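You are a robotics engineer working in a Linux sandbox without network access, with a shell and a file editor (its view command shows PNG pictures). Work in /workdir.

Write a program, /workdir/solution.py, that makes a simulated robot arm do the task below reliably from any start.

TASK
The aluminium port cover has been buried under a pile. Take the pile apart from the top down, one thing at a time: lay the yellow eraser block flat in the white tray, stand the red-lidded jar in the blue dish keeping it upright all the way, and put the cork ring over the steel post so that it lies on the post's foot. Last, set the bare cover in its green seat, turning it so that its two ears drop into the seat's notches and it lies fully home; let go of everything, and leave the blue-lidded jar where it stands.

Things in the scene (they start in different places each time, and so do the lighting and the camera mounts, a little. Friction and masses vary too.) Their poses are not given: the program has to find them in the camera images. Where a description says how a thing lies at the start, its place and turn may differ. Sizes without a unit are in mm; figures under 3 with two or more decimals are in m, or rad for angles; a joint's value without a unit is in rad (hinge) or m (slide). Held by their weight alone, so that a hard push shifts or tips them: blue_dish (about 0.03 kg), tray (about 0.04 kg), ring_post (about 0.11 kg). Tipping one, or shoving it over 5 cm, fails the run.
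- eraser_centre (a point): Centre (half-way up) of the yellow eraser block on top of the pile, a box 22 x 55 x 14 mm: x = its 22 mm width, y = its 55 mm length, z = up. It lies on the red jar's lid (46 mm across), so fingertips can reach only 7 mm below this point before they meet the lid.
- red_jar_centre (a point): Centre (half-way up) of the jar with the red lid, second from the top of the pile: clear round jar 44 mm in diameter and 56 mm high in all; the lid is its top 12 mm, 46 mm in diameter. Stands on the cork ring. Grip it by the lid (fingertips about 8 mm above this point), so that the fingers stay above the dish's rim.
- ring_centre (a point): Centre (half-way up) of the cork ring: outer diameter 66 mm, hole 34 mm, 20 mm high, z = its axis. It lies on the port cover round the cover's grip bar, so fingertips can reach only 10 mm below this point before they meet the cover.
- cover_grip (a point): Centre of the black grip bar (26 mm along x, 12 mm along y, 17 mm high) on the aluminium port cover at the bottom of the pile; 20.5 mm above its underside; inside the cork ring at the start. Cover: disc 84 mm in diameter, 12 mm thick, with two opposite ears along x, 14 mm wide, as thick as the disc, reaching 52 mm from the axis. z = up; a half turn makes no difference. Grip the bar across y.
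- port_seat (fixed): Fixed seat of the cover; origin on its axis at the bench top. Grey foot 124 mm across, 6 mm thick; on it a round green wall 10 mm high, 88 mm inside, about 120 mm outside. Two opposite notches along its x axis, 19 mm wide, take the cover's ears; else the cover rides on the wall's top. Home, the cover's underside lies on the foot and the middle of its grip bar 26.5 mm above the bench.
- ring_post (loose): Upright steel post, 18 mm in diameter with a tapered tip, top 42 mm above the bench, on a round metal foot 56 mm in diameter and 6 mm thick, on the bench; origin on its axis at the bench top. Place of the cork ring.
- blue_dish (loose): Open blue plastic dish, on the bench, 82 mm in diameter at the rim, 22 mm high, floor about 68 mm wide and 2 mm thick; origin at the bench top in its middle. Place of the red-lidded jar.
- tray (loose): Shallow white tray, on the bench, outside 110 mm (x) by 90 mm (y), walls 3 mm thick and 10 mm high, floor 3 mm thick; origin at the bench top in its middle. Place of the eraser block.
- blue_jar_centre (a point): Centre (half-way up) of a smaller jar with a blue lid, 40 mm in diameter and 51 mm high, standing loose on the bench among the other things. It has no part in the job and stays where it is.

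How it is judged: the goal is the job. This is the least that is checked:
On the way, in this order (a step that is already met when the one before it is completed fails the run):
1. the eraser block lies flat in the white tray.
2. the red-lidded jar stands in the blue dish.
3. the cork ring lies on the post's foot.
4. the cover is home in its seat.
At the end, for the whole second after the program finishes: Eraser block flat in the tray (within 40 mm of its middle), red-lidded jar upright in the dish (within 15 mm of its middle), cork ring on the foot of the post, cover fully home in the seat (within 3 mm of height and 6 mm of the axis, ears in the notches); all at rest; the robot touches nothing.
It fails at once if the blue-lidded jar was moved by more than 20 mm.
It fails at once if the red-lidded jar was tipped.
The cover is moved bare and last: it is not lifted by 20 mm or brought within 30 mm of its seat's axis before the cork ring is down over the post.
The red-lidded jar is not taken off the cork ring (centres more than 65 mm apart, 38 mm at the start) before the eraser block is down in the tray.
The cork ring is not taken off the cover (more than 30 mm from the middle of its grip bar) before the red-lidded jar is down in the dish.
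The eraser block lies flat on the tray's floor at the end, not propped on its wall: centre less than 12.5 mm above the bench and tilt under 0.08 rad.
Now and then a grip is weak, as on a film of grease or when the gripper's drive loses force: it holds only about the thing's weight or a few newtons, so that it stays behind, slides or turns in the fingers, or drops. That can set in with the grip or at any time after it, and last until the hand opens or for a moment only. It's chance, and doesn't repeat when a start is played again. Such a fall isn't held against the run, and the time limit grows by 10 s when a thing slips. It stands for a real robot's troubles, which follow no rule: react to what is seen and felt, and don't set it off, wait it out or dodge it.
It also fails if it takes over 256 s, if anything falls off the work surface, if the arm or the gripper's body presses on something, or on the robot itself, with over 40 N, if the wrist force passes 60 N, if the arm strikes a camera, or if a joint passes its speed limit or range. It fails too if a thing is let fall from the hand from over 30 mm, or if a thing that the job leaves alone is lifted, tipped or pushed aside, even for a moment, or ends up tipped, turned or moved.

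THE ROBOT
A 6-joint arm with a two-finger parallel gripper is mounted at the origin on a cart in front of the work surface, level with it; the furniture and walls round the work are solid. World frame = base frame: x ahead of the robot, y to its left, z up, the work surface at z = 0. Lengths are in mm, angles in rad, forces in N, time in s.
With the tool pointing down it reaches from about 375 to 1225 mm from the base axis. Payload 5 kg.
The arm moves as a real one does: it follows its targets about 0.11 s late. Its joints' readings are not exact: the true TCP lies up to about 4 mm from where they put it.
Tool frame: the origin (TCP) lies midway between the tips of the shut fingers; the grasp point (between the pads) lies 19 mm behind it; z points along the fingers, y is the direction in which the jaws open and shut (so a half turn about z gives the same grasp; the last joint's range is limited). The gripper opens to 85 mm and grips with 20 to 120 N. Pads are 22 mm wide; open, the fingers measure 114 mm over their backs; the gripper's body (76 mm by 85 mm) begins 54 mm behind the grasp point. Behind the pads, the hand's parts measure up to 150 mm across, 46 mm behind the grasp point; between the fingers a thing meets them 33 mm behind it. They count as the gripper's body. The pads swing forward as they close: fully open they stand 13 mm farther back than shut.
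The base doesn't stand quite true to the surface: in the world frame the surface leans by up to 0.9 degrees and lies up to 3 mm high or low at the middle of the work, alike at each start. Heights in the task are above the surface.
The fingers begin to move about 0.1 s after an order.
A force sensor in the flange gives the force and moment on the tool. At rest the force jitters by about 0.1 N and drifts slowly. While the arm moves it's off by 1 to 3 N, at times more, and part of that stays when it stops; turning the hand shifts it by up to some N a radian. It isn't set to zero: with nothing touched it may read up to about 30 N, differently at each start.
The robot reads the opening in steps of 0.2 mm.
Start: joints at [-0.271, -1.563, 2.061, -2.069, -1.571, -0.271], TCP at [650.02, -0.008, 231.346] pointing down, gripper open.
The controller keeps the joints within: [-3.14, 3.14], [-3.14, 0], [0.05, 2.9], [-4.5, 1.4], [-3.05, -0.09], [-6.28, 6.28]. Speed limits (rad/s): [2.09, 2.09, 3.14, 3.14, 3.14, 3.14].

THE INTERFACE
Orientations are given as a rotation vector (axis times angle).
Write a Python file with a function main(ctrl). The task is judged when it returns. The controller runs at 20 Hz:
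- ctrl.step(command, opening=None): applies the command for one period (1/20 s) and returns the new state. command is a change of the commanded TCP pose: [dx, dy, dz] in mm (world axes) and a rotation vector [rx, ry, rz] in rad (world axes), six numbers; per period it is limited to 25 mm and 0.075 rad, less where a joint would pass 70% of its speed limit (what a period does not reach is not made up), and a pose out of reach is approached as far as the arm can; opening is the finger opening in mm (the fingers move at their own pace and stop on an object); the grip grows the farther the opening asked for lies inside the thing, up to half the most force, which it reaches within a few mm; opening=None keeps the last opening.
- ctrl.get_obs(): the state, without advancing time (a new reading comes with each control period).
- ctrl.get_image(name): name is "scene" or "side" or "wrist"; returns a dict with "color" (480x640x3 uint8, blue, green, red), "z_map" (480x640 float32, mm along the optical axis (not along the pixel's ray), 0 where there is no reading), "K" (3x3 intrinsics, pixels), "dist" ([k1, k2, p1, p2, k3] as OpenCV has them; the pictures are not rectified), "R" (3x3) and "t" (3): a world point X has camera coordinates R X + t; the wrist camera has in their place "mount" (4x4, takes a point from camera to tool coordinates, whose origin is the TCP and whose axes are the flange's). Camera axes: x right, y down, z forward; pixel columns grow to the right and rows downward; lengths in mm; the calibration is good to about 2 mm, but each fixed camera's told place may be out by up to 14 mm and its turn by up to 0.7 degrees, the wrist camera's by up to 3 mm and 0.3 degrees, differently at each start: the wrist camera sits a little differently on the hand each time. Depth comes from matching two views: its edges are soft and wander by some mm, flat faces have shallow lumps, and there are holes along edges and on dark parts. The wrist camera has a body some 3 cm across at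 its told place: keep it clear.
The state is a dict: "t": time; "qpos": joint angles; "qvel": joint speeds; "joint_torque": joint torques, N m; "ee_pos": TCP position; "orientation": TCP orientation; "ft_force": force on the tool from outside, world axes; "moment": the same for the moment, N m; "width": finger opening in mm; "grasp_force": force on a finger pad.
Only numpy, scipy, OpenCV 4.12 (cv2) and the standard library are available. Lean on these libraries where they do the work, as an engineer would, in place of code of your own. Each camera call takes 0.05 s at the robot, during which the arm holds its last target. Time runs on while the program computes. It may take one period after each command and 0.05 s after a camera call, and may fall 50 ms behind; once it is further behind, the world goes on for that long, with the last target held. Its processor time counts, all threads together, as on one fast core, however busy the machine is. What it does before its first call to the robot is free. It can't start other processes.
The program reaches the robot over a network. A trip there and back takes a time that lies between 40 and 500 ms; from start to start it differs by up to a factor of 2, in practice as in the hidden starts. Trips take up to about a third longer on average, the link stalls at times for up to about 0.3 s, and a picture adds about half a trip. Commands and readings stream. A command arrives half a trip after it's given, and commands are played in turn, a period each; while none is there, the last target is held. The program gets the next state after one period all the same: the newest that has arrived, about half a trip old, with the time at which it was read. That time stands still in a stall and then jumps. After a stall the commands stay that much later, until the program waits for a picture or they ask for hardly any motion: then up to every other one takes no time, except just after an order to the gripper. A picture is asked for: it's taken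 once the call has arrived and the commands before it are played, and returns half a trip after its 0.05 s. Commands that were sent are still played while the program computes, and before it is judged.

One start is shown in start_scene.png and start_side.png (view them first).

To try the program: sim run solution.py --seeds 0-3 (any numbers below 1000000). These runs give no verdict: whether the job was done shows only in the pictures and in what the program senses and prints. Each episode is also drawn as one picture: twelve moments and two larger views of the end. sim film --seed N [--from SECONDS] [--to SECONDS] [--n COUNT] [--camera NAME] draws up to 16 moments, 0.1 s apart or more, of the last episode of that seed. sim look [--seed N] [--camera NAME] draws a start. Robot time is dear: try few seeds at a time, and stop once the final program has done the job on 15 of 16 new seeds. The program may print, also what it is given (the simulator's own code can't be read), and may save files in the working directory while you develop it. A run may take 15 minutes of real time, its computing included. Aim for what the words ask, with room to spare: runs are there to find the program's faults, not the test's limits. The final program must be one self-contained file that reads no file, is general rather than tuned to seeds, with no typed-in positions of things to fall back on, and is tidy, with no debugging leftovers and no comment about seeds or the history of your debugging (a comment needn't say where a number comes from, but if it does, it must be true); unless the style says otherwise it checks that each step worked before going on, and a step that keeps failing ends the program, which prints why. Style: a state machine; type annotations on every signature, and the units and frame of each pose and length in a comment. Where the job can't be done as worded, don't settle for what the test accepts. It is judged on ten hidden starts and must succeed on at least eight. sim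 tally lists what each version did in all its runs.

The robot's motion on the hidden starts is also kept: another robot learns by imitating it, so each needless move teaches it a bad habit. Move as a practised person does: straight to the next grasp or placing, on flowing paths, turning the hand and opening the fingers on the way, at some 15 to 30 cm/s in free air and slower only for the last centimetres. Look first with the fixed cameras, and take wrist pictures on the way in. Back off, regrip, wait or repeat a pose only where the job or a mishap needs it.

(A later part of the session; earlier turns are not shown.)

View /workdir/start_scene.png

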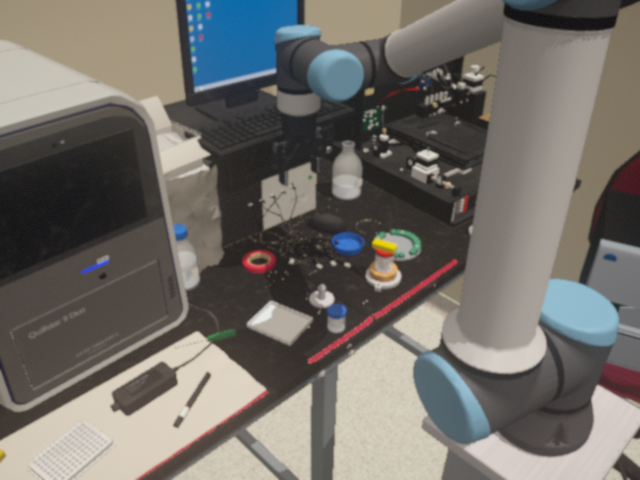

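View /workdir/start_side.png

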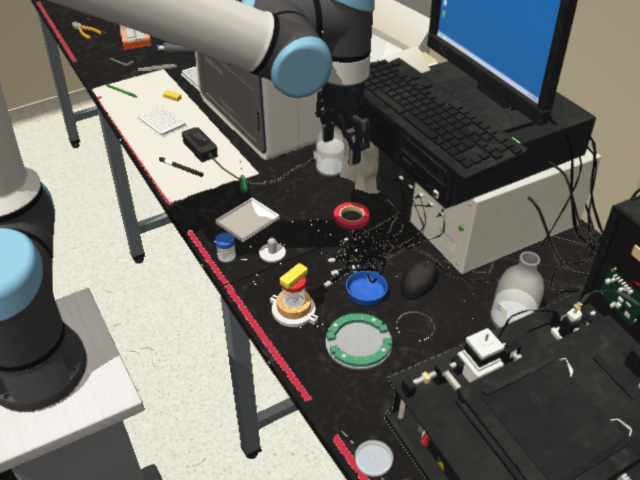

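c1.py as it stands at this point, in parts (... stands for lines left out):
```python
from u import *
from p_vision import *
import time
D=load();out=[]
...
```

```bash
cd /workdir; cat > solution.py <<'E'
"""Take the pile apart from the top down and seat the port cover.

The fixed cameras give a rough place for everything. Each thing is then measured with the wrist
camera on the way in; once it is held, one picture shows both how it sits in the fingers and where
it has to go, so that the camera's mounting error cancels. Another picture checks the result.

Lengths are in mm, angles in rad, forces in N, times in s. Frames:
  world: the robot's base; x ahead, y left, z up.
  shape: origin in the middle of a thing's underside, z up.
  hand:  origin at the TCP; the world's axes turned by the tool's yaw, so x points to the wrist camera.
The tool always points down, so a "tool pose" is (x, y, z, yaw) of the TCP in the world frame.
A "height" is measured up from the bench, which leans a little in the world frame.
"""
from __future__ import annotations

from dataclasses import dataclass, replace
from enum import Enum, auto
from functools import cached_property, partial
from typing import Any, Callable

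import cv2
import numpy as np
from scipy.ndimage import gaussian_filter
from scipy.optimize import least_squares
from scipy.spatial.transform import Rotation

Array = np.ndarray
cv2.setNumThreads(1)

# The cell's fixed layout [mm, world].
WORK_LOW = np.array([390.0, -400.0])     # xy corners of the free part of the bench
WORK_HIGH = np.array([730.0, 420.0])
MAT_Y = 325.0                            # a cream mat covers the bench's front beyond this y
FURNITURE = np.array([                   # lowest and highest corners of what walls the work in
    [[733, -290, 190], [1200, 170, 330]],    # overhanging computer
    [[645, 315, 0], [1200, 900, 450]],       # instrument on the left
    [[480, -900, 0], [1200, -378, 110]],     # apparatus on the right
], dtype=float)
WRIST_X = 668.0                          # TCP x up to which the arm's wrist is well clear of the computer


class Failure(Exception):
    """The job cannot go on."""


class Slip(Exception):
    """The load has left the fingers; the argument is the tool pose [mm, rad, world] at that moment."""


class Bump(Exception):
    """The hand or its load has met something on the way down."""


# ------------------------------------------------------------------ geometry

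def heading(yaw: float | Array) -> Array:
    """Unit vector(s) in the xy plane at yaw [rad]."""
    return np.stack([np.cos(yaw), np.sin(yaw)], axis=-1)


def turned(xy: Array, yaw: float) -> Array:
    """Vector(s) xy turned about z by yaw [rad]."""
    c, s = np.cos(yaw), np.sin(yaw)
    return xy @ np.array([[c, s], [-s, c]])


def wrapped(angle: float | Array, period: float = np.pi) -> float | Array:
    """The angle(s) [rad] brought within half a period [rad] of zero."""
    return (angle + period / 2) % period - period / 2


def grid_over(low: Array, high: Array, cell: float) -> Array:
    """Grid of xy points between two corners [mm, their frame], cell [mm] apart."""
    return np.dstack(np.meshgrid(np.arange(low[0], high[0], cell), np.arange(low[1], high[1], cell), indexing="ij"))


def fit_plane(points: Array, level: float, gates: tuple[float, ...]) -> Array:
    """Plane (a, b, c), z = a x + b y + c [mm, the points' frame], from z = level through ever tighter gates [mm]."""
    plane = np.array([0.0, 0.0, level])
    design = np.c_[points[:, :2], np.ones(len(points))]
    for gate in gates:
        near = np.abs(design @ plane - points[:, 2]) < gate
        if near.sum() >= 30:
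            plane = np.linalg.lstsq(design[near], points[near, 2], rcond=None)[0]
    return plane


# -------------------------------------------------------------------- things

@dataclass(frozen=True, eq=False)
class Shape:
    """How a thing looks from above. Lengths in mm, shape frame."""
    name: str
    colour: str                        # the View mask that it shows in
    face: float                        # z of its coloured top face
    tall: float                        # z of its highest part
    radius: float                      # of the circle round it
    covers: Callable[[Array], Array]   # are these xy points on the coloured face?
    edges: Array                       # outline rows: x, y, normal out of the colour, near z, far z
    oriented: bool = False             # has a yaw; a half turn makes no difference


@dataclass(frozen=True)
class Pose:
    """Where a thing is."""
    xy: Array              # mm, world: its axis
    base: float = 0.0      # mm: height of the middle of its underside
    yaw: float = 0.0       # rad about world z: its x axis
    tilt: float = 0.0      # rad: its z axis from the bench's normal
    support: float = 0.0   # share of its outline that was found in the picture


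def arc(radius: float, near: float, far: float, gap: float = 0.0, sign: float = 1.0) -> Array:
    """Shape.edges of a round wall, leaving out |y| < gap [mm, shape frame]; sign -1 is for a hole.

    The outline lies at z = near where its normal points to the camera, and at z = far elsewhere.
    """
    out = heading(np.linspace(0, 2 * np.pi, 72, endpoint=False))
    out = out[np.abs(out[:, 1]) * radius >= gap]
    return np.c_[radius * out, sign * out, np.tile([near, far], (len(out), 1))]


def flanks(xs: Array, y: float, near: float, far: float, sign: float = 1.0) -> Array:
    """Shape.edges of two walls along x, at +y and -y [mm, shape frame]; otherwise as arc."""
    return np.array([[x, side * y, 0.0, side * sign, near, far] for x in xs for side in (1, -1)])


def box(half_x: float, half_y: float, near: float, far: float, sign: float = 1.0) -> Array:
    """Shape.edges of the four walls of a box [mm, shape frame]; otherwise as arc."""
    ends = flanks(np.linspace(-0.7, 0.7, 7) * half_y, half_x, near, far, sign)[:, [1, 0, 3, 2, 4, 5]]
    return np.r_[flanks(np.linspace(-0.8, 0.8, 14) * half_x, half_y, near, far, sign), ends]


def in_band(inner: float, outer: float, xy: Array) -> Array:
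    """Are the points xy between two radii [mm, shape frame]?"""
    radius = np.linalg.norm(xy, axis=-1)
    return (radius >= inner) & (radius <= outer)


def in_slab(half_x: float, half_y: float, xy: Array) -> Array:
    """Are the points xy in a rectangle with these half sides [mm, shape frame]?"""
    return (np.abs(xy[..., 0]) <= half_x) & (np.abs(xy[..., 1]) <= half_y)


def on_cover(xy: Array) -> Array:
    """Are the points xy [mm, shape frame] on the cover's disc or ears, and off its grip bar?"""
    return (in_band(0, 42, xy) | in_slab(52, 7, xy)) & ~in_slab(13, 6, xy)


def on_seat(xy: Array) -> Array:
    """Are the points xy [mm, shape frame] on the seat's wall, and off its notches?"""
    return in_band(44, 60, xy) & (np.abs(xy[..., 1]) > 9.5)


EAR_XS = np.outer([1, -1], np.linspace(45.5, 50, 4)).ravel()    # mm, shape frame
NOTCH_XS = np.outer([1, -1], np.linspace(46, 54, 5)).ravel()    # mm, shape frame

ERASER = Shape("eraser", "yellow", 14, 14, 30, partial(in_slab, 27.5, 11), box(27.5, 11, 0, 14), True)
ERASER_ON_EDGE = Shape("eraser", "yellow", 22, 22, 30, partial(in_slab, 27.5, 7), box(27.5, 7, 0, 22), True)
RED_JAR = Shape("red-lidded jar", "red", 56, 56, 23, partial(in_band, 0, 23), arc(23, 44, 56))
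RING = Shape("cork ring", "cork", 20, 20, 33, partial(in_band, 17, 33), arc(33, 0, 20))
COVER = Shape("cover", "white", 12, 29, 52, on_cover,
              np.r_[arc(42, 0, 12, gap=10), flanks(EAR_XS, 7, 0, 12), box(13, 6, 29, 12, sign=-1)], True)
TRAY = Shape("tray", "white", 6, 13, 71, partial(in_slab, 55, 45), box(55, 45, 0, 10), True)
DISH = Shape("dish", "blue", 15, 22, 41, partial(in_band, 0, 40), arc(41, 21, 22))
POST = Shape("post", "white", 6, 42, 28, partial(in_band, 0, 28), arc(28, 0, 6))
POST_TIP = Shape("post", "any", 38, 42, 9, partial(in_band, 0, 8), arc(9, 6, 38))
SEAT = Shape("seat", "green", 16, 16, 62, on_seat,
             np.r_[arc(44.6, 6, 16, gap=22, sign=-1), flanks(NOTCH_XS, 9.5, 6, 16, sign=-1)], True)
BLUE_JAR = Shape("blue-lidded jar", "blue", 51, 51, 20, partial(in_band, 0, 20), arc(20, 40, 51))

PILE = {ERASER: 88.0, RED_JAR: 32.0, RING: 12.0, COVER: 0.0}   # mm: heights of the undersides in the pile


# -------------------------------------------------------------------- vision

HUES = {"yellow": (20, 38, 90), "red": (170, 8, 110), "cork": (6, 26, 48),   # hue from, to; least saturation
        "green": (55, 92, 50), "blue": (98, 122, 90)}
EVERY_FOURTH_PIXEL = np.dstack(np.meshgrid(np.arange(0, 640, 4.0), np.arange(0, 480, 4.0)))


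class View:
    """One colour and depth picture, placed in the world frame."""

    def __init__(self, image: dict[str, Any], axes: Array, eye: Array) -> None:
        """axes turns camera vectors into world vectors; eye is the camera's place [mm, world]."""
        self.colour, self.depth = image["color"], image["z_map"]
        self.lens, self.distortion = image["K"], image["dist"]
        self.axes, self.eye = axes, eye
        self.hsv = cv2.cvtColor(self.colour, cv2.COLOR_BGR2HSV)
        rays = cv2.undistortPoints(EVERY_FOURTH_PIXEL.reshape(-1, 1, 2), self.lens, self.distortion)
        rays = (np.c_[rays[:, 0], np.ones(len(rays))] @ axes.T).reshape(120, 160, 3).astype(np.float32)
        rays = cv2.warpAffine(rays, 4 * np.eye(2, 3), (640, 480), borderMode=cv2.BORDER_REPLICATE)
        self.points = rays * self.depth[..., None] + eye.astype(np.float32)     # mm, world
        self.bench, self.dark = self._find_bench()
        a, b, c = self.bench
        self.height = self.points @ np.float32([-a, -b, 1]) - np.float32(c)     # mm
        self.height[self.depth <= 0] = np.nan
        self._masks: dict[str, Array] = {}

    def _find_bench(self) -> tuple[Array, float]:
        """The black bench's plane (z = a x + b y + c [mm, world]) and its brightness."""
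        points = self.points[::4, ::4].reshape(-1, 3).astype(float)
        value = self.hsv[::4, ::4, 2].ravel()
        keep = np.all((points[:, :2] > WORK_LOW) & (points[:, :2] < WORK_HIGH), axis=1) & (np.abs(points[:, 2]) < 35)
        if keep.sum() < 100:
            raise Failure("a camera does not see the bench")
        keep &= value <= max(100, np.percentile(value[keep], 5))
        plane = fit_plane(points[keep], np.percentile(points[keep, 2], 35), (6, 4, 3, 2, 1.5))
        return plane, float(np.median(value[keep]))

    def bench_z(self, xy: Array) -> Array:
        """World z [mm] of the bench under xy [mm, world]."""
        return xy @ self.bench[:2] + self.bench[2]

    def in_camera(self, xy: Array, height: float | Array) -> Array:
        """Camera coordinates [mm] of the points at xy [mm, world] and height [mm]."""
        return (np.concatenate([xy, (self.bench_z(xy) + height)[..., None]], axis=-1) - self.eye) @ self.axes

    def project(self, xy: Array, height: float | Array) -> Array:
        """Pixel (column, row) of the points at xy [mm, world] and height [mm]."""
        camera = self.in_camera(xy, height).reshape(-1, 3)
        rays = np.clip(camera / np.maximum(camera[:, 2:], 1.0), -1, 1)    # the lens model folds back farther out
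        pixels = cv2.projectPoints(rays, np.zeros(3), np.zeros(3), self.lens, self.distortion)[0]
        return pixels.reshape(xy.shape).astype(np.float32)

    def mask(self, colour: str) -> Array:
        """Image that is 1 on the pixels of a named colour and 0 elsewhere."""
        if colour not in self._masks:
            if colour == "any":
                found = self.depth > 0
            elif colour == "white":
                found = self._pale & ~self._mat()
            else:
                hue, saturation, value = cv2.split(self.hsv)
                low, high, vivid = HUES[colour]
                found = (hue.astype(np.int16) - low) % 180 <= (high - low) % 180
                found &= (saturation > vivid) & (value > 0.9 * self.dark + 8)
            self._masks[colour] = found.astype(np.float32)
        return self._masks[colour]

    @cached_property
    def _pale(self) -> Array:
        """Pixels with little colour that are clearly brighter than the bench."""
        return (self.hsv[..., 2] > 1.35 * self.dark + 22) & (self.hsv[..., 1] < 70)

    def _mat(self) -> Array:
        """Pixels of the cream mat, which is less blue than the white and metal things on it."""
        sample = self._pale & (np.abs(self.height - 2) < 6) & (self.points[..., 1] > MAT_Y + 20)
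        if sample.sum() < 1500:
            return np.zeros_like(sample)
        smooth = cv2.blur(self.colour, (3, 3)).astype(np.float32)
        blueness = smooth[..., 0] / (smooth[..., 2] + 1)
        cream = blueness < np.percentile(blueness[sample], 40) + 0.025
        return cream & (self.points[..., 1] > MAT_Y - 25) & ~(self.height > 9)

    def scores(self, shape: Shape, base: float, grid: Array, yaws: Array, slack: float) -> Array:
        """Template match (about 1 at best) for each yaw [rad, world] at each grid point [mm, world].

        The thing's underside is taken to lie at the height base, give or take slack [mm].
        """
        astray = np.abs(self.height - (base + shape.face)) > slack
        plan = cv2.remap(np.where(astray, np.float32(0), self.mask(shape.colour)),
                         self.project(grid, base + shape.face), None, cv2.INTER_LINEAR)
        cell = grid[1, 0, 0] - grid[0, 0, 0]
        half = np.full(2, np.ceil((shape.radius + 14) / cell) * cell)
        offsets = grid_over(-half, half + cell / 2, cell)
        faces = [shape.covers(turned(offsets, -yaw)).astype(np.uint8) for yaw in yaws]
        mean_face = np.mean(faces, axis=0)
        maps = []
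        for face in faces:
            away = cv2.distanceTransform(1 - face, cv2.DIST_L2, 3) * cell
            around = (away > 6) & (away < 14)
            kernel = face / face.sum() - 0.6 * around / around.sum()
            if len(faces) > 1:      # stress the features that tell this yaw from the others
                kernel += 0.5 * (face - mean_face) / np.abs(face - mean_face).sum()
            maps.append(cv2.filter2D(plan, -1, kernel, borderType=cv2.BORDER_CONSTANT))
        return np.array(maps)

    def match(self, shape: Shape, guess: Pose, reach: float, slack: float,
              swing: float = np.pi / 2) -> tuple[Pose, float]:
        """Best template pose and its match, within reach [mm], slack [mm of height] and swing [rad] of a guess."""
        half = reach + shape.radius + 14
        grid = grid_over(guess.xy - half, guess.xy + half, 2.0)
        count = int(swing / 0.17) if shape.oriented else 0
        yaws = guess.yaw + 0.17 * np.arange(-count, count + 1)
        stack = gaussian_filter(self.scores(shape, guess.base, grid, yaws, slack), (0, 0.7, 0.7))
        stack *= np.linalg.norm(grid - guess.xy, axis=-1) <= reach
        best = np.unravel_index(stack.argmax(), stack.shape)
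        return Pose(grid[best[1:]], guess.base, yaws[best[0]]), float(stack[best])

    def locate(self, shape: Shape, guess: Pose, reach: float, swing: float = np.pi / 2) -> Pose | None:
        """Exact place and yaw of a thing within reach [mm] and swing [rad] of a guess; None if it is not there."""
        pose, match = self.match(shape, guess, reach, 14, swing)
        return self._fit_edges(shape, pose) if match > 0.15 else None

    def locate_post(self, guess: Pose, reach: float) -> Pose | None:
        """As locate, but led by the post's tip in the depth, since its foot hardly shows on the mat."""
        tip, match = self.match(POST_TIP, guess, reach, 7)
        if match < 0.5:
            return self.locate(POST, guess, reach)
        foot = self._fit_edges(POST, tip)
        return foot if foot is not None and foot.support > 0.3 else tip

    def measure(self, shape: Shape, guess: Pose, reach: float, swing: float = np.pi / 2) -> Pose | None:
        """As locate, for a thing whose height and tilt are also to be read from the depth."""
        pose = self.locate(shape, guess, reach, swing)
        if pose is None:
            return None
        spots = grid_over(np.full(2, -shape.radius), np.full(2, shape.radius), 1.0)    # mm, shape frame
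        inner = cv2.erode(shape.covers(spots).astype(np.uint8), np.ones((9, 9), np.uint8), borderValue=0)
        row, column = pixel_indices(self.project(turned(spots[inner > 0], pose.yaw) + pose.xy, pose.base + shape.face))
        top = np.c_[self.points[row, column, :2] - pose.xy, self.height[row, column]]
        top = top[(self.mask(shape.colour)[row, column] > 0) & np.isfinite(top[:, 2])]
        if len(top) < 40:
            return None
        a, b, face = fit_plane(top, np.median(top[:, 2]), (10, 4, 2, 1))
        eye_height = self.eye[2] - self.bench_z(pose.xy)
        xy = self.eye[:2] + (pose.xy - self.eye[:2]) * (eye_height - face) / (eye_height - pose.base - shape.face)
        return self._fit_edges(shape, Pose(xy, face - shape.face, pose.yaw, np.arctan(np.hypot(a, b))))

    def hunt(self, shape: Shape, near: Pose, reach: float, highest: float) -> Pose | None:
        """As measure, for a thing whose underside may lie at any height up to highest [mm]."""
        heights = self.height[self.mask(shape.colour) > 0]
        found = [self.match(shape, replace(near, base=base), reach, 7) for base in np.arange(0, highest, 8.0)
                 if np.sum(np.abs(heights - base - shape.face) < 7) > 200]
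        matches = [match for _, match in found]
        if max(matches, default=0.0) < 0.45:
            return None
        return self.measure(shape, found[int(np.argmax(matches))][0], 10, swing=0.2)

    def surroundings(self, shape: Shape, pose: Pose) -> Array:
        """Points (x, y [mm, world], height [mm]) of whatever lies round a thing."""
        own = cv2.dilate(self.mask(shape.colour), np.ones((13, 13), np.uint8)) > 0
        keep = ~own & (self.height < pose.base + shape.tall + 20)
        keep &= np.linalg.norm(self.points[..., :2] - pose.xy, axis=-1) < 75
        return np.c_[self.points[keep][:, :2], self.height[keep]]

    def _fit_edges(self, shape: Shape, pose: Pose) -> Pose | None:
        """The pose that lays the shape's outline on its colour's edges; None if too few are seen."""
        mask = cv2.GaussianBlur(self.mask(shape.colour), (5, 5), 0.8)
        nearest = cv2.erode(np.where(self.depth > 0, self.depth, np.float32(1e4)), np.ones((3, 3), np.uint8))
        for reach in (6.0, 3.0, 2.0):     # mm along the outline's normals
            steps = np.arange(-reach - 1, reach + 1.01, 0.25)
            arms, normals = turned(shape.edges[:, :2], pose.yaw), turned(shape.edges[:, 2:4], pose.yaw)
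            spots = pose.xy + arms
            facing = np.sum(normals * (self.eye[:2] - spots), axis=1) > 0
            heights = pose.base + np.where(facing, shape.edges[:, 4], shape.edges[:, 5])
            pixels = self.project(spots[:, None] + steps[:, None] * normals[:, None], heights[:, None])
            profile = cv2.remap(mask, pixels, None, cv2.INTER_LINEAR, borderMode=cv2.BORDER_REPLICATE)
            falls = (profile[:, :-1] >= 0.5) & (profile[:, 1:] < 0.5)
            where = np.where(falls, np.abs(steps[:-1] + 0.125), np.inf).argmin(axis=1)
            distance = self.in_camera(spots, pose.base + shape.edges[:, 4:].max(axis=1))[:, 2]
            hidden = nearest[pixel_indices(pixels[np.arange(len(spots)), where])] < distance - 8
            seen = falls.any(axis=1) & ~hidden
            if seen.sum() < 10:
                return None
            swing = (arms[:, 0] * normals[:, 1] - arms[:, 1] * normals[:, 0]) / shape.radius
            design, offsets = np.c_[normals, swing][seen], steps[where][seen] + 0.125
            fit = least_squares(outline_misfit, np.zeros(3), loss="cauchy", f_scale=reach / 5, args=(design, offsets))
            pose = replace(pose, xy=pose.xy + fit.x[:2], yaw=pose.yaw + fit.x[2] / shape.radius,
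                           support=np.sum(np.abs(fit.fun[:-3]) < 1.5) / len(spots))
        return pose


def outline_misfit(shift: Array, design: Array, offsets: Array) -> Array:
    """Residuals [mm] of edges found offsets [mm] out from an outline, for a shift of it that is lightly damped."""
    return np.r_[design @ shift - offsets, 0.1 * shift]


def pixel_indices(pixels: Array) -> tuple[Array, Array]:
    """Rows and columns, inside the picture, nearest to pixels given as (column, row)."""
    column, row = np.clip(np.rint(pixels).astype(int), 0, [639, 479]).T
    return row, column


def find_roughly(views: list[View], shape: Shape, base: float, avoid: list[tuple[Array, float]]) -> Pose | None:
    """Pose of a thing from the fixed cameras, whose told places disagree a little; None if it is not there.

    base is its underside's height [mm]; avoid lists discs (xy, radius) [mm, world] that it is not in.
    """
    grid = grid_over(WORK_LOW - 30, WORK_HIGH + 30, 3.0)
    yaws = np.arange(0, np.pi, np.pi / 12) if shape.oriented else np.zeros(1)
    allowed = np.all((grid > WORK_LOW) & (grid < WORK_HIGH), axis=-1)
    for xy, radius in avoid:
        allowed &= np.linalg.norm(grid - xy, axis=-1) > radius
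    stacks = [gaussian_filter(view.scores(shape, base, grid, yaws, 24), (0, 1.3, 1.3)) * allowed for view in views]
    total = sum(cv2.dilate(stack.max(axis=0), np.ones((9, 9), np.uint8)) for stack in stacks)
    near = np.abs(grid - grid[np.unravel_index(total.argmax(), total.shape)]).max(axis=-1) < 25
    best = [np.unravel_index((stack * near).argmax(), stack.shape) for stack in stacks]
    matches = np.array([stack[index] for stack, index in zip(stacks, best)])
    if matches.max() < 0.3:
        return None
    weights = np.maximum(matches, 0) ** 2
    doubled = weights @ heading(2 * yaws[[index[0] for index in best]])
    return Pose(np.average([grid[index[1:]] for index in best], axis=0, weights=weights), base,
                np.arctan2(doubled[1], doubled[0]) / 2)


# -------------------------------------------------------------------- motion

PERIOD = 0.05                        # s
SPEED, ACCEL = 270.0, 800.0          # mm/s, mm/s^2: across the bench
LIFT_SPEED = 200.0                   # mm/s: up and down
TURN_SPEED, TURN_ACCEL = 1.3, 4.0    # rad/s, rad/s^2
CAMERA = np.array([76.0, 142.0])     # mm, hand frame: x and z of the wrist camera
GRIP_RATE = 17.0                     # N of grip per mm that the ordered opening lies inside a thing
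SQUEEZE = 1.3                        # mm inside a thing: a grip of about 22 N
UP = np.array([0.0, 0, 1, 0])        # picks z out of a tool pose
LEVEL = 1 - UP                       # picks x, y and yaw


def stroke(length: float, speed: float, accel: float, least: float = 0.15) -> Array:
    """Progress (0 to 1) at each period of a smooth move over length [mm or rad] that lasts least [s] or more."""
    length = max(abs(length), 1e-6)
    ramp = min(speed / accel, np.sqrt(length / accel))
    duration = ramp + length / (accel * ramp)
    count = int(np.ceil(max(duration, least) / PERIOD - 1e-6))
    time = (np.arange(count) + 0.5) / count * duration
    pace = np.sin(np.pi / 2 * np.minimum(np.minimum(time, duration - time) / ramp, 1)) ** 2
    return np.cumsum(pace) / pace.sum()


def level_stroke(change: Array) -> Array:
    """Progress of a move in xy and yaw together, for a change of tool pose [mm, rad, world]."""
    return max(stroke(np.linalg.norm(change[:2]), SPEED, ACCEL, 0.3), stroke(change[3], TURN_SPEED, TURN_ACCEL), key=len)


def blend(start: Array, parts: list[tuple[Array, Array, int]]) -> Array:
    """Tool poses [mm, rad, world], one a period, from overlapping (change, progress, first period) strokes."""
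    count = max(first + len(progress) for _, progress, first in parts)
    path = np.tile(start, (count, 1))
    for change, progress, first in parts:
        path += np.r_[np.zeros(first), progress, np.ones(count - first - len(progress))][:, None] * change
    return path


def arch(start: Array, goal: Array, lowest: Callable[[Array], Array]) -> Array:
    """Path up, across and down between tool poses [mm, rad, world], with the corners rounded.

    lowest gives the least TCP z [mm] at each xy [mm, world]; the goal is raised if it lies too near that.
    """
    across = level_stroke(goal - start)
    floor = lowest(start[:2] + across[:, None] * (goal - start)[:2])
    end = max(goal[2], floor[-1] + 10)
    over = max(floor.max() + 10, start[2], end)
    rise, fall = stroke(over - start[2], LIFT_SPEED, ACCEL), stroke(over - end, LIFT_SPEED, ACCEL)
    periods = np.arange(len(across))
    set_off = max(0, np.max(np.searchsorted(start[2] + rise * (over - start[2]), floor) - periods))
    clear = np.sum(over - fall * (over - end) >= floor[:, None], axis=1)
    sink = max(0, set_off + np.max(periods + 2 - clear))
    return blend(start, [(UP * (over - start[2]), rise, 0), (LEVEL * (goal - start), across, set_off),
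                         (UP * (end - over), fall, sink)])


def swoop(start: Array, goal: Array, gate: float, creep: float, creep_speed: float) -> Array:
    """Path down to a tool pose [mm, rad, world], lined up above z = gate, its last creep [mm] at creep_speed [mm/s]."""
    creep = min(creep, start[2] - goal[2])
    drop = start[2] - goal[2] - creep
    fall, across = stroke(drop, LIFT_SPEED, ACCEL), level_stroke(goal - start)
    free = int(np.sum(start[2] - fall * drop > gate))
    if free < len(across):      # sink more gently while lining up
        fall = stroke(drop, LIFT_SPEED, ACCEL, min(len(fall) * len(across) / max(free, 1) * PERIOD, 1.0))
        free = int(np.sum(start[2] - fall * drop > gate))
    wait = max(len(across) - free, 0)
    return blend(start, [(LEVEL * (goal - start), across, 0), (-UP * drop, fall, wait),
                         (-UP * creep, stroke(creep, creep_speed, 150.0), wait + max(len(fall) - 4, 0))])


def tip_setback(opening: float) -> float:
    """How far [mm] the fingertips stand above the TCP at an opening [mm]: they swing on an arc."""
    return 13.0 * (57 - np.sqrt(57 ** 2 - (opening / 2 - 5) ** 2)) / 14.1


def furniture_lack(path: Array, wanted: float) -> float:
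    """By how much [mm] the camera or the knuckles come nearer than wanted [mm] to the furniture on a path [world]."""
    ahead, beside = heading(path[:, 3]), heading(path[:, 3] + np.pi / 2)
    centres = np.concatenate([np.c_[path[:, :2] + CAMERA[0] * ahead, path[:, 2] + CAMERA[1]],
                              np.c_[path[:, :2] + 55 * beside, path[:, 2] + 65],
                              np.c_[path[:, :2] - 55 * beside, path[:, 2] + 65]])[:, None]   # of balls 22 mm in radius
    outside = np.maximum(np.maximum(FURNITURE[:, 0] - centres, centres - FURNITURE[:, 1]), 0)
    return max(0.0, wanted + 22 - float(np.linalg.norm(outside, axis=-1).min()))


class Arm:
    """The robot, driven along paths of tool poses [mm, rad, world]."""

    def __init__(self, ctrl: Any) -> None:
        self.ctrl = ctrl
        self.state = ctrl.get_obs()
        self.target = self.pose()    # mm, rad, world: the commanded tool pose
        self.pace = np.zeros(4)      # mm, rad, world: its change in the last period
        self.opening = 85.0          # mm: the ordered opening
        self.loaded = False
        self.camera_shift = 0.0      # mm along hand y: the wrist camera's true place less its told one

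    def pose(self) -> Array:
        """The tool pose as last read [mm, rad, world]."""
        tool = Rotation.from_rotvec(self.state["orientation"]).as_matrix()
        return np.r_[self.state["ee_pos"], np.arctan2(tool[1, 0], tool[0, 0])]

    def step(self, change: Array, opening: float | None = None) -> None:
        """One period: change the commanded tool pose [mm, rad, world] and order an opening [mm]."""
        self.state = self.ctrl.step([*change[:3], 0.0, 0.0, change[3]], opening)
        self.target, self.pace = self.target + change, change
        self.opening = self.opening if opening is None else opening

    def hold(self, duration: float, opening: float | None = None) -> None:
        """Keep still for duration [s], ordering an opening [mm]."""
        for _ in range(round(duration / PERIOD)):
            self.step(np.zeros(4), opening)

    def follow(self, path: Array, opening: float | None = None, after: int = 0, guard: float = np.inf) -> None:
        """Run a path [mm, rad, world], ordering an opening [mm] after that many periods.

        Raises Slip if the load is lost, and Bump if the tool is pushed up by more than guard [N].
        """
        rest = self.state["ft_force"][2]
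        for period, pose in enumerate(path):
            self.step(pose - self.target, opening if period >= after else None)
            if self.state["ft_force"][2] - rest > guard:
                raise Bump
            self.mind_load()

    def lift(self, distance: float) -> None:
        """Go straight up by distance [mm]."""
        self.follow(blend(self.target, [(UP * distance, stroke(distance, LIFT_SPEED, ACCEL), 0)]))

    def empty(self) -> bool:
        """Have the fingers reached their ordered opening without meeting anything?"""
        return self.state["grasp_force"] < 1.0 and self.state["width"] < self.opening + 0.5

    def mind_load(self) -> None:
        """Brake, without sinking any farther, and raise Slip if the load has gone."""
        if self.loaded and self.empty():
            self.loaded, where = False, self.pose()
            pace = self.pace * LEVEL + UP * max(self.pace[2], 0)
            for share in (0.8, 0.55, 0.3, 0.1):
                self.step(pace * share)
            raise Slip(where)

    def close_to(self, opening: float) -> None:
        """Order an opening [mm] and wait until the readings show the fingers at rest there or on a thing."""
        first = last = self.state
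        for _ in range(30):
            self.step(np.zeros(4), opening)
            now = self.state
            if now["t"] < last["t"] + 0.02:
                continue
            acted = abs(now["width"] - first["width"]) > 0.3 or abs(now["grasp_force"] - first["grasp_force"]) > 4
            arrived = now["grasp_force"] >= 1.0 or abs(now["width"] - opening) < 0.5
            if acted and arrived and abs(now["width"] - last["width"]) < 0.3:
                return
            last = now

    def grip(self, width: float) -> bool:
        """Close lightly on a thing about width [mm] wide; True if the fingers bear on it as they should."""
        self.close_to(width - SQUEEZE)
        for _ in range(3):
            force, reading = self.state["grasp_force"], self.state["width"]
            if 9 < force < 46 or (force <= 9 and reading > self.opening + 0.8):
                break
            width = reading - 0.6 if self.empty() else reading + force / 32    # the pads give 1 mm at 32 N
            self.close_to(width - SQUEEZE)
        self.loaded = self.state["grasp_force"] > 9
        return self.loaded

    def release(self, opening: float) -> None:
        """Open the fingers to opening [mm]."""
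        self.loaded = False
        self.hold(0.25, opening)

    def wrist_view(self, settle: float) -> View:
        """A wrist picture, taken after settle [s] for the arm to catch up with its target."""
        self.hold(settle)
        image = self.ctrl.get_image("wrist")
        self.state = self.ctrl.get_obs()
        tool, mount = Rotation.from_rotvec(self.state["orientation"]).as_matrix(), image["mount"]
        eye = self.state["ee_pos"] + tool @ (mount[:3, 3] - [0, self.camera_shift, 0])    # tool y is hand -y
        return View(image, tool @ mount[:3, :3], eye)

    def fixed_views(self) -> list[View]:
        """A picture from each fixed camera."""
        images = [self.ctrl.get_image(name) for name in ("scene", "side")]
        return [View(image, image["R"].T, -image["R"].T @ image["t"]) for image in images]


# ------------------------------------------------------------------- the job

@dataclass(frozen=True)
class Step:
    """One pick and place."""
    thing: Shape
    place: Shape
    width: float         # mm: of the thing between the pads
    tips: float          # mm: of the fingertips above the thing's underside, in the grip
    approach: float      # mm: opening on the way down to the thing
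    let_go: float        # mm: opening that frees it
    floor: float         # mm: height of its underside once in place
    tolerance: float     # mm: of its axis from the place's, once in place
    stand_off: float     # mm: by which the hand stops short of the place, to see past its load
    creep: float         # mm: length of the slow end of the way down to the place
    creep_speed: float   # mm/s there


STEPS = (
    Step(ERASER, TRAY, width=22, tips=5.2, approach=46, let_go=38, floor=3, tolerance=28,
         stand_off=0, creep=10, creep_speed=30),
    Step(RED_JAR, DISH, width=46, tips=37, approach=70, let_go=64, floor=2, tolerance=14,
         stand_off=20, creep=12, creep_speed=30),
    Step(RING, POST, width=65, tips=5.5, approach=85, let_go=82, floor=6, tolerance=12,
         stand_off=35, creep=25, creep_speed=50),
    Step(COVER, SEAT, width=12, tips=18.3, approach=40, let_go=30, floor=6, tolerance=5,
         stand_off=35, creep=13, creep_speed=14),
)
EDGE_STEP = replace(STEPS[0], thing=ERASER_ON_EDGE, width=14, tips=11, approach=40, let_go=44)
TRIES = 6    # at each step


class State(Enum):
    SURVEY = auto()      # find everything roughly, with the fixed cameras
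    APPROACH = auto()    # go over the thing and measure it
    GRASP = auto()       # go down and grip it
    CARRY = auto()       # bring it near its place
    AIM = auto()         # measure the place, and how the thing sits in the fingers
    SET_DOWN = auto()    # lower it and let go
    CHECK = auto()       # see that it lies as it should
    SEARCH = auto()      # after a mishap: find the thing again
    TOPPLE = auto()      # after a mishap: push over an eraser that is on its edge
    FINISH = auto()      # lift the hand clear
    DONE = auto()


class Job:
    """The state machine. Each handler does one state's work and returns the next state."""

    def __init__(self, ctrl: Any) -> None:
        self.arm = Arm(ctrl)
        self.poses: dict[Shape, Pose] = {}    # the latest estimate for each thing
        self.view: View | None = None         # the latest wrist picture
        self.index = 0                        # into STEPS
        self.step = STEPS[0]
        self.mishaps = 0                      # in the present step
        self.in_hand = np.zeros(3)            # mm, hand frame: the load's axis and its lowest point

    def run(self) -> None:
        """Go through the states until the job is done."""
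        handlers = {State.SURVEY: self.survey, State.APPROACH: self.approach, State.GRASP: self.grasp,
                    State.CARRY: self.carry, State.AIM: self.aim, State.SET_DOWN: self.set_down,
                    State.CHECK: self.check, State.SEARCH: self.search, State.TOPPLE: self.topple,
                    State.FINISH: self.finish}
        state = State.SURVEY
        while state is not State.DONE:
            try:
                state = handlers[state]()
            except Slip as slip:
                self.poses[self.step.thing] = replace(self.poses[self.step.thing], xy=slip.args[0][:2])
                state = self.mishap("slipped from the fingers")

    # States

    def survey(self) -> State:
        views = self.arm.fixed_views()
        for shape in (ERASER, SEAT, DISH, BLUE_JAR, TRAY, POST):
            taken = [(pose.xy, min(other.radius, 52) + 20) for other, pose in self.poses.items()]    # mm, world
            pose = find_roughly(views, shape, PILE.get(shape, 0.0), taken)
            if pose is None:
                raise Failure(f"the fixed cameras do not show the {shape.name}")
            self.poses[shape] = pose
            if shape is ERASER:
                self.poses.update({thing: replace(pose, base=base) for thing, base in PILE.items()})
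        return State.APPROACH

    def approach(self) -> State:
        step, guess = self.step, self.poses[self.step.thing]
        stacked = tuple(shape for shape, pose in self.poses.items() if np.linalg.norm(pose.xy - guess.xy) < 25)

        def path(yaw: float) -> Array:
            """The way to 50 mm above the thing, ending at yaw [rad, world]."""
            return self.route(np.r_[guess.xy, self.z(guess.xy, guess.base + step.thing.tall + 50), yaw])

        def cost(yaw: float) -> float:
            """What speaks against yaw [rad, world], weighed as rad of turning."""
            return (self.crowding(self.grip_pose(yaw), step.approach, stacked) + furniture_lack(path(yaw), 6)) / 2

        yaw = self.best_yaw(guess.yaw if step.thing.oriented else None, cost)
        self.arm.follow(path(yaw), max(step.approach, 70), after=8)
        pose = self.look().measure(step.thing, guess, 35)
        if pose is None:
            return self.mishap("is not where it was expected")
        if self.index == 0 and not self.mishaps:    # take the fixed cameras' error out of all their estimates
            for shape, other in self.poses.items():
                self.poses[shape] = replace(other, xy=other.xy + pose.xy - guess.xy)
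        if step.thing is RING:                      # the ears tell how to turn the hand for the next step
            self.poses[COVER] = self.view.locate(COVER, self.poses[COVER], 20) or self.poses[COVER]
        self.poses[step.thing] = pose
        return State.GRASP

    def grasp(self) -> State:
        step, pose, now = self.step, self.poses[self.step.thing], self.arm.target
        goal = self.grip_pose(now[3] + wrapped(pose.yaw - now[3]) if step.thing.oriented else now[3])
        goal, opening = self.free_grip(goal) if self.mishaps else (goal, step.approach)
        gate = self.z(pose.xy, pose.base + step.thing.tall + 4)    # mm, world z
        try:
            self.arm.follow(swoop(now, goal, gate, 8, 40), opening, guard=12)
        except Bump:
            self.arm.lift(25)
            return self.mishap("could not be reached: the fingers met something")
        if not self.arm.grip(step.width):
            return self.mishap("was not gripped firmly")
        self.in_hand = np.array([turned(pose.xy - goal[:2], -goal[3])[0], 0, self.z(pose.xy, pose.base) - goal[2]])
        return State.CARRY

    def carry(self) -> State:
        step, place, hang = self.step, self.poses[self.step.place], -self.in_hand[2]
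        back = self.arm.target[:2] - place.xy
        back /= max(np.linalg.norm(back), 1)    # unit vector, world: the way the hand comes from

        def path(yaw: float) -> Array:
            """The way to just short of the place, ending at yaw [rad, world]."""
            xy = place.xy + step.stand_off * turned(np.array([-1, 0.5 * turned(back, -yaw)[1]]), yaw)
            xy[0] = min(xy[0], max(place.xy[0], WRIST_X))
            return self.route(np.r_[xy, self.z(xy, max(step.place.tall + 20, 48) + hang), yaw], hang)

        def cost(yaw: float) -> float:
            """What speaks against yaw [rad, world], weighed as rad of turning."""
            lack = self.crowding(self.place_pose(yaw), step.let_go, (step.thing, step.place))
            overshoot = step.stand_off * max(0.0, heading(yaw) @ back)    # mm
            return (lack + furniture_lack(path(yaw), 6)) / 2 + overshoot / 18

        self.arm.follow(path(self.best_yaw(place.yaw if step.place is SEAT else None, cost)))
        return State.AIM

    def aim(self) -> State:
        step, view, tool = self.step, self.look(), self.arm.pose()
        self.arm.mind_load()
        held = Pose(tool[:2] + turned(self.in_hand[:2], tool[3]),
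                    tool[2] + self.in_hand[2] - self.z(tool[:2], 0) - 3, tool[3])    # it can only have slid down
        load = view.measure(step.thing, held, 15, swing=0)
        if load is None:
            return self.mishap("is felt in the fingers but not seen there", State.AIM)
        sag = step.thing.radius * np.sin(load.tilt) if load.tilt > 0.03 else 0.0    # mm
        self.in_hand = np.r_[turned(load.xy - tool[:2], -tool[3]), self.z(load.xy, load.base - sag) - tool[2]]
        guess = self.poses[step.place]
        place = view.locate_post(guess, 30) if step.place is POST else view.locate(step.place, guess, 30)
        if place is None:
            return self.mishap(f"cannot be set down: the {step.place.name} is not in view", State.AIM)
        self.poses[step.place] = place
        if step.thing is ERASER and not sag:    # the fingers centre their load: any offset seen is the camera's
            self.arm.camera_shift -= self.in_hand[1]
        return State.SET_DOWN

    def set_down(self) -> State:
        step, place, now = self.step, self.poses[self.step.place], self.arm.target
        goal = self.place_pose(now[3] + wrapped(place.yaw - now[3]) if step.place is SEAT else now[3])
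        gate = self.z(place.xy, step.place.tall + 4) - self.in_hand[2]    # mm, world z
        path = swoop(now, goal, gate, step.creep, step.creep_speed)
        # Touch is felt too late to stop in time, so the grip is eased: a load that lands early slides in it.
        eased = self.arm.opening + max(0.0, self.arm.state["grasp_force"] - 11) / GRIP_RATE    # mm
        self.poses[step.thing] = Pose(place.xy, step.floor, goal[3])
        try:
            self.arm.follow(path, eased, after=int(np.sum(path[:, 2] > gate + 8)), guard=12)
        except Bump:
            if self.arm.pose()[2] > goal[2] + 15:
                self.arm.lift(20)
                return self.mishap(f"met the {step.place.name} too high up", State.CARRY)
        self.arm.release(step.let_go)
        return State.TOPPLE if step is EDGE_STEP else State.CHECK

    def check(self) -> State:
        step = self.step
        pose = self.look(settle=0).measure(step.thing, self.poses[step.thing], 30, swing=0.2)
        if pose is None:
            return self.mishap(f"is not to be seen at the {step.place.name}")
        self.poses[step.thing] = pose
        return self.advance() if self.in_place() else self.mishap("does not lie as it should")

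    def search(self) -> State:
        thing, last = self.step.thing, self.poses[self.step.thing]
        self.arm.release(max(self.arm.opening, self.step.width + 8))
        hover = np.r_[last.xy, self.z(last.xy, max(last.base + thing.tall + 50, 110)), self.arm.target[3]]
        self.arm.follow(self.route(hover), 85, after=8)
        view, highest = self.look(), PILE[STEPS[self.index].thing] + 35
        found = {step: pose for step in ((STEPS[0], EDGE_STEP) if self.index == 0 else (self.step,))
                 if (pose := view.hunt(step.thing, last, 120, highest)) is not None}
        if not found:
            alike = [(other.xy, min(shape.radius, 45)) for shape, other in self.poses.items()
                     if shape.colour == thing.colour and shape is not thing]
            pose = find_roughly(self.arm.fixed_views(), thing, 0.0, alike)
            if pose is None or np.linalg.norm(pose.xy - last.xy) < 30:
                raise Failure(f"the {thing.name} is lost or has fallen over")
            self.poses[thing] = pose
            return self.mishap("has gone astray")
        step, pose = list(found.items())[int(np.argmax([pose.support for pose in found.values()]))]
        self.regard_as(step, pose)
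        if step is not EDGE_STEP and self.in_place():
            return self.advance()
        lined_up = not thing.oriented or abs(wrapped(pose.yaw - hover[3])) < 0.25
        return State.GRASP if lined_up and np.linalg.norm(pose.xy - hover[:2]) < 30 else State.APPROACH

    def topple(self) -> State:
        pose, now, opening = self.poses[ERASER_ON_EDGE], self.arm.target, self.step.let_go
        raised = self.z(pose.xy, pose.base + 17 - tip_setback(opening)) - now[2]    # mm: to push near its top
        pushes = [np.r_[36 * heading(now[3] + turn), 0, 0] for turn in (np.pi / 2, -np.pi / 2)]    # mm, world
        push = pushes[int(np.argmin([self.crowding(now + push, opening, (ERASER_ON_EDGE, TRAY)) for push in pushes]))]
        self.arm.follow(blend(now, [(UP * raised, stroke(raised, 60, ACCEL), 0), (push, stroke(36, 45, 200), 2)]))
        self.arm.hold(0.2, 70)
        self.regard_as(STEPS[0], replace(pose, xy=pose.xy + push[:2] / 2))
        return State.CHECK

    def finish(self) -> State:
        self.arm.lift(50)
        print("Done: everything is in its place.")
        return State.DONE

    # Bookkeeping

    def mishap(self, what: str, then: State = State.SEARCH) -> State:
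        """Report that the present step went wrong; end the job if it keeps doing so."""
        self.mishaps += 1
        message = f"the {self.step.thing.name} {what}"
        if self.mishaps >= TRIES:
            raise Failure(f"{message}, and this step has now failed {TRIES} times")
        print(f"{self.arm.state['t']:.1f} s: {message}")
        return then

    def in_place(self) -> bool:
        """Does the present thing lie level on the floor of its place?"""
        step, pose = self.step, self.poses[self.step.thing]
        return (np.linalg.norm(pose.xy - self.poses[step.place].xy) < step.tolerance
                and -4.0 < pose.base - step.floor < 2.5 and pose.tilt < 0.06)

    def advance(self) -> State:
        """On to the next step."""
        if self.step is STEPS[-1]:
            return State.FINISH
        self.index, self.mishaps = self.index + 1, 0
        self.step = STEPS[self.index]
        return State.APPROACH

    def regard_as(self, step: Step, pose: Pose) -> None:
        """Take the present thing to be that step's, at this pose."""
        del self.poses[self.step.thing]
        self.step, self.poses[step.thing] = step, pose

    def look(self, settle: float = 0.2) -> View:
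        """Take a wrist picture after settle [s], and keep it."""
        self.view = self.arm.wrist_view(settle)
        return self.view

    # Planning

    def z(self, xy: Array, height: float | Array) -> float | Array:
        """World z [mm] of a height [mm] above the bench at xy [mm, world], by the latest wrist picture."""
        return height if self.view is None else self.view.bench_z(xy) + height

    def grip_pose(self, yaw: float) -> Array:
        """Tool pose [mm, rad, world] at this yaw that grips the present thing."""
        step, pose = self.step, self.poses[self.step.thing]
        return np.r_[pose.xy, self.z(pose.xy, pose.base + step.tips - tip_setback(step.width)), yaw]

    def place_pose(self, yaw: float) -> Array:
        """Tool pose [mm, rad, world] at this yaw that holds the load 1.5 mm above its resting place."""
        xy = self.poses[self.step.place].xy
        return np.r_[xy - turned(self.in_hand[:2], yaw), self.z(xy, self.step.floor + 1.5) - self.in_hand[2], yaw]

    def route(self, goal: Array, hang: float | None = None) -> Array:
        """Path to a tool pose [mm, rad, world], clear of all things; a load hangs hang [mm] below the TCP."""
        load = None if hang is None else self.step.thing
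        tops = [(pose.xy, shape.radius + 60, pose.base + (2 if shape is load else shape.tall))
                for shape, pose in self.poses.items()]    # mm: world centre, radius with the hand's, height

        def lowest(xy: Array) -> Array:
            """The least TCP z [mm, world] at each xy [mm, world]."""
            skyline = np.max([np.where(np.linalg.norm(xy - centre, axis=1) < radius, top, 0)
                              for centre, radius, top in tops], axis=0)
            return self.z(xy, skyline + (hang or 0.0) + 5)

        return arch(self.arm.target, goal, lowest)

    def crowding(self, tool: Array, opening: float, spared: tuple[Shape, ...]) -> float:
        """By how much [mm] the hand lacks room at a tool pose [mm, rad, world] and opening [mm], spared things aside."""
        lack = furniture_lack(tool + UP * np.array([[0], [45], [90]]), 12)
        for shape, other in self.poses.items():
            above = self.z(other.xy, other.base + shape.tall) - tool[2]    # mm: its top over the TCP
            if shape not in spared and above > -3:
                half = [16, opening / 2 + 16] if above < 35 else [38, 75]    # mm, hand frame: fingers, or knuckles
                outside = np.abs(turned(other.xy - tool[:2], -tool[3])) - half
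                lack += max(0.0, 12 + shape.radius - np.linalg.norm(np.maximum(outside, 0)))
        return lack

    def best_yaw(self, along: float | None, cost: Callable[[float], float]) -> float:
        """The tool yaw [rad, world] with the least cost plus turning; in line with the yaw along, if that is given."""
        now = self.arm.target[3]
        if along is None:
            yaws = now + np.arange(-12, 13) * np.pi / 12
        else:
            yaws = now + wrapped(along - now) + np.array([-np.pi, 0, np.pi])
        yaws = yaws[np.abs(yaws) < 4.6]    # inside the last joint's range
        best, lowest = now, np.inf
        for yaw in yaws[np.argsort(np.abs(yaws - now))]:
            if abs(yaw - now) < lowest and (total := abs(yaw - now) + cost(yaw)) < lowest:
                best, lowest = yaw, total
        return float(best)

    def free_grip(self, goal: Array) -> tuple[Array, float]:
        """Tool pose near goal [mm, rad, world] and opening [mm] at which the fingertips miss all round a fallen thing."""
        step, pose = self.step, self.poses[self.step.thing]
        goal = goal + UP * 15 * np.sin(pose.tilt)
        if step.thing is COVER:      # the fingers land on its own disc
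            return goal, step.approach
        if step.thing.oriented:
            changes = [np.r_[shift * heading(goal[3]), 0, 0] for shift in (0, 8, -8, 16, -16)]    # mm, world
        else:
            changes = [np.array([0, 0, 0, turn * np.pi / 12]) for turn in sorted(range(-6, 7), key=abs)]
        around = self.view.surroundings(step.thing, pose)
        options, costs = [], []
        for opening in (step.approach, step.width + 13):
            for change in changes:
                tool = goal + change
                x, y = np.abs(turned(around[:, :2] - tool[:2], -tool[3])).T    # mm, hand frame
                under = np.sort(around[(x < 14) & (y > step.width / 2) & (y < opening / 2 + 11), 2])
                if len(under) > 20:
                    tool[2] = max(tool[2], self.z(pose.xy, under[-15] + 4 - tip_setback(step.width)))
                options.append((tool, opening))
                costs.append(round(tool[2] - goal[2]) + self.crowding(tool, opening, (step.thing,)) / 10
                             + furniture_lack(tool[None] + UP * 60, 6))
        return options[int(np.argmin(costs))]


def main(ctrl: Any) -> None:
    """Do the job, or print why it had to stop."""
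    try:
        Job(ctrl).run()
    except Failure as failure:
        print(f"Stopped: {failure}.")
E
cat > p_mon.py <<'E'

DBG=[]
_fe=View._fit_edges
def fe(self,shape,pose):
    p=_fe(self,shape,pose)
    if p is not None:
        arms,n=turned(shape.edges[:,:2],p.yaw),turned(shape.edges[:,2:4],p.yaw); sp=p.xy+arms
        h=p.base+np.where(np.sum(n*(self.eye[:2]-sp),1)>0,shape.edges[:,4],shape.edges[:,5])
        DBG.append((self,shape,p,self.project(sp,h),np.zeros(len(h))))
    return p
View._fit_edges=fe
np.set_printoptions(suppress=True)
_aim=Job.aim
def aim(self):
    z=self.in_hand[2]; g=self.poses[self.step.place]; r=_aim(self); p=self.poses[self.step.place]
    if self.step.place is POST:
        t,m=self.view.match(POST_TIP,g,30,7); print('   tip',(t.xy-p.xy).round(1),round(m,2))
    print('  aim',self.step.thing.name[:4],self.in_hand[:2].round(1),'slid %.1f'%(z-self.in_hand[2]),'g %.0f'%self.arm.state['grasp_force'],'place',p.xy.round(),(p.xy-g.xy).round(),'%.2f sup %.2f yaw %.1f'%(wrapped(p.yaw-g.yaw),p.support,self.arm.target[3]),end=' | ')
    return r
Job.aim=aim
_ip=Job.in_place
def ip(self):
    p=self.poses[self.step.thing]; print('chk',(p.xy-self.poses[self.step.place].xy).round(1),'%.1f %.3f sup %.2f'%(p.base-self.step.floor,p.tilt,p.support)); return _ip(self)
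Job.in_place=ip
E
sed -i 's/from p_vision import/from solution import/; s/View(d\[n\],d\[.obs.\])/View(d[n],d[n]["R"].T,-d[n]["R"].T@d[n]["t"])/; s/p,m=survey(\(.*\)av\]);/p=find_roughly(vs,s,b,[(xy,q+20) for xy,q in av]);m=0;/' c1.py; python3 c1.py | sed -n '1,2p'
cat solution.py p_mon.py p_dbg.py > dev.py; sim run dev.py --seeds 8-11 | grep -v drawn;
```

```text
0 0.03 0.56 eras(470,239,7) 0.00 seat(625,212,-15) 0.00 dish(456,99,0) 0.00 blue(622,-206,0) 0.00 tray(554,-294,-21) 0.00 post(425,0,0) 0.00
1 0.03 0.48 eras(498,157,45) 0.00 seat(452,-90,29) 0.00 dish(654,174,0) 0.00 blue(487,-238,0) 0.00 tray(628,-87,89) 0.00 post(428,305,0) 0.00
seed 8: ran (38.0 s, 0.66 s of it while the program computed)
  peaks (forces smoothed over 0.04 s; joint_speed as a share of its limit): {'wrist_N': 7.22, 'joint_speed': 0.56}
  printed:
      aim eras [0.6 0.6] slid -0.4 g 22 place [ 514. -332.] [ 8. -6.] -0.05 sup 0.69 yaw 1.3 | chk [0.7 0.2] 0.6 0.001 sup 1.00
      aim red- [ 1.1 -0.1] slid 0.2 g 21 place [607. 193.] [-3. -2.] 0.00 sup 0.76 yaw 1.3 | chk [-0.7 -0.7] 0.5 0.002 sup 1.00
       tip [1.8 3.2] 0.84
      aim cork [ 1.  -0.2] slid 0.4 g 21 place [560.  96.] [ 3. -4.] 0.00 sup 0.74 yaw 1.3 | chk [-0.2 -0.1] 0.6 0.004 sup 1.00
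      aim cove [0.8 0.1] slid 0.1 g 24 place [453. 297.] [2. 0.] -0.10 sup 0.56 yaw 0.8 | chk [-0.3 -0.6] 0.5 0.001 sup 0.82
    Done: everything is in its place.
    tag 580558
seed 9: ran (37.53 s, 0.73 s of it while the program computed)
  peaks (forces smoothed over 0.04 s; joint_speed as a share of its limit): {'wrist_N': 14.44, 'joint_speed': 0.46}
  printed:
      aim eras [-1.9 -1.7] slid 0.2 g 21 place [503. 138.] [-5.  2.] 0.07 sup 0.71 yaw 0.8 | chk [0.2 3.1] 0.6 0.001 sup 0.83
      aim red- [ 0.4 -0. ] slid 0.3 g 21 place [535. -28.] [-10.   5.] 0.00 sup 0.75 yaw 0.8 | chk [0.3 0.1] 0.5 0.004 sup 1.00
    19.1 s: the cork ring slipped from the fingers
    chk [150.6 -73.4] 6.6 0.004 sup 0.86
       tip [1. 2.] 0.89
      aim cork [ 1.6 -0.4] slid 0.8 g 30 place [470. 237.] [-4.  3.] 0.00 sup 0.83 yaw 1.7 | chk [-0.1 -0.7] 0.6 0.002 sup 0.75
      aim cove [0.5 0.3] slid 0.1 g 24 place [ 575. -270.] [-6.  0.] -0.10 sup 0.60 yaw 3.9 | chk [-1.4 -0.6] 0.6 0.001 sup 0.45
    Done: everything is in its place.
    tag 399557
seed 10: ran (43.19 s, 0.72 s of it while the program computed)
  peaks (forces smoothed over 0.04 s; joint_speed as a share of its limit): {'wrist_N': 12.1, 'joint_speed': 0.41}
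  printed:
      aim eras [0.2 1.5] slid 0.4 g 22 place [541. -20.] [-2. -1.] -0.01 sup 0.71 yaw -1.7 | chk [-1.6  0.2] 0.5 0.003 sup 1.00
      aim red- [ 0.1 -0. ] slid 0.6 g 21 place [441. 151.] [-9.  1.] 0.00 sup 0.78 yaw -1.7 | chk [-0.9 -0.4] 0.2 0.002 sup 1.00
       tip [-2.1 -0. ] 0.92
      aim cork [ 1.6 -0.1] slid 1.0 g 25 place [463. 331.] [ 1. -1.] 0.00 sup 0.72 yaw -3.3 | chk [ 0.  -0.7] 0.4 0.002 sup 0.92
      aim cove [ 0.8 -0.1] slid 3.8 g 23 place [ 608. -265.] [ 1. -5.] 0.07 sup 0.64 yaw -3.4 | chk [-0.4  0.2] 0.5 0.001 sup 0.62
    Done: everything is in its place.
    tag 834812
seed 11: ran (40.13 s, 0.82 s of it while the program computed)
  peaks (forces smoothed over 0.04 s; joint_speed as a share of its limit): {'wrist_N': 4.39, 'joint_speed': 0.27}
  printed:
      aim eras [ 0.6 -1.2] slid 0.3 g 23 place [493.  89.] [-4. -2.] -0.09 sup 0.69 yaw 1.1 | chk [-1.1  0.6] 0.6 0.012 sup 1.00
      aim red- [ 0.8 -0.1] slid 0.3 g 21 place [634. -97.] [-13.   3.] 0.00 sup 0.76 yaw 1.1 | chk [-0.1  0.5] 0.3 0.004 sup 1.00
       tip [0.3 2. ] 0.93
      aim cork [ 1.5 -0.2] slid 0.3 g 13 place [496. -18.] [-3. -3.] 0.00 sup 0.75 yaw 1.4 | chk [-0.1 -0.2] 0.6 0.000 sup 1.00
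    29.3 s: the cover slipped from the fingers
    chk [ 20.2 511.7] -5.4 0.001 sup 1.00
      aim cove [ 0.5 -0.1] slid 0.3 g 25 place [ 451. -276.] [-4.  0.] -0.10 sup 0.67 yaw 2.9 | chk [-1.1  0.5] 0.6 0.001 sup 0.70
    Done: everything is in its place.
    tag 265231
4 run
```

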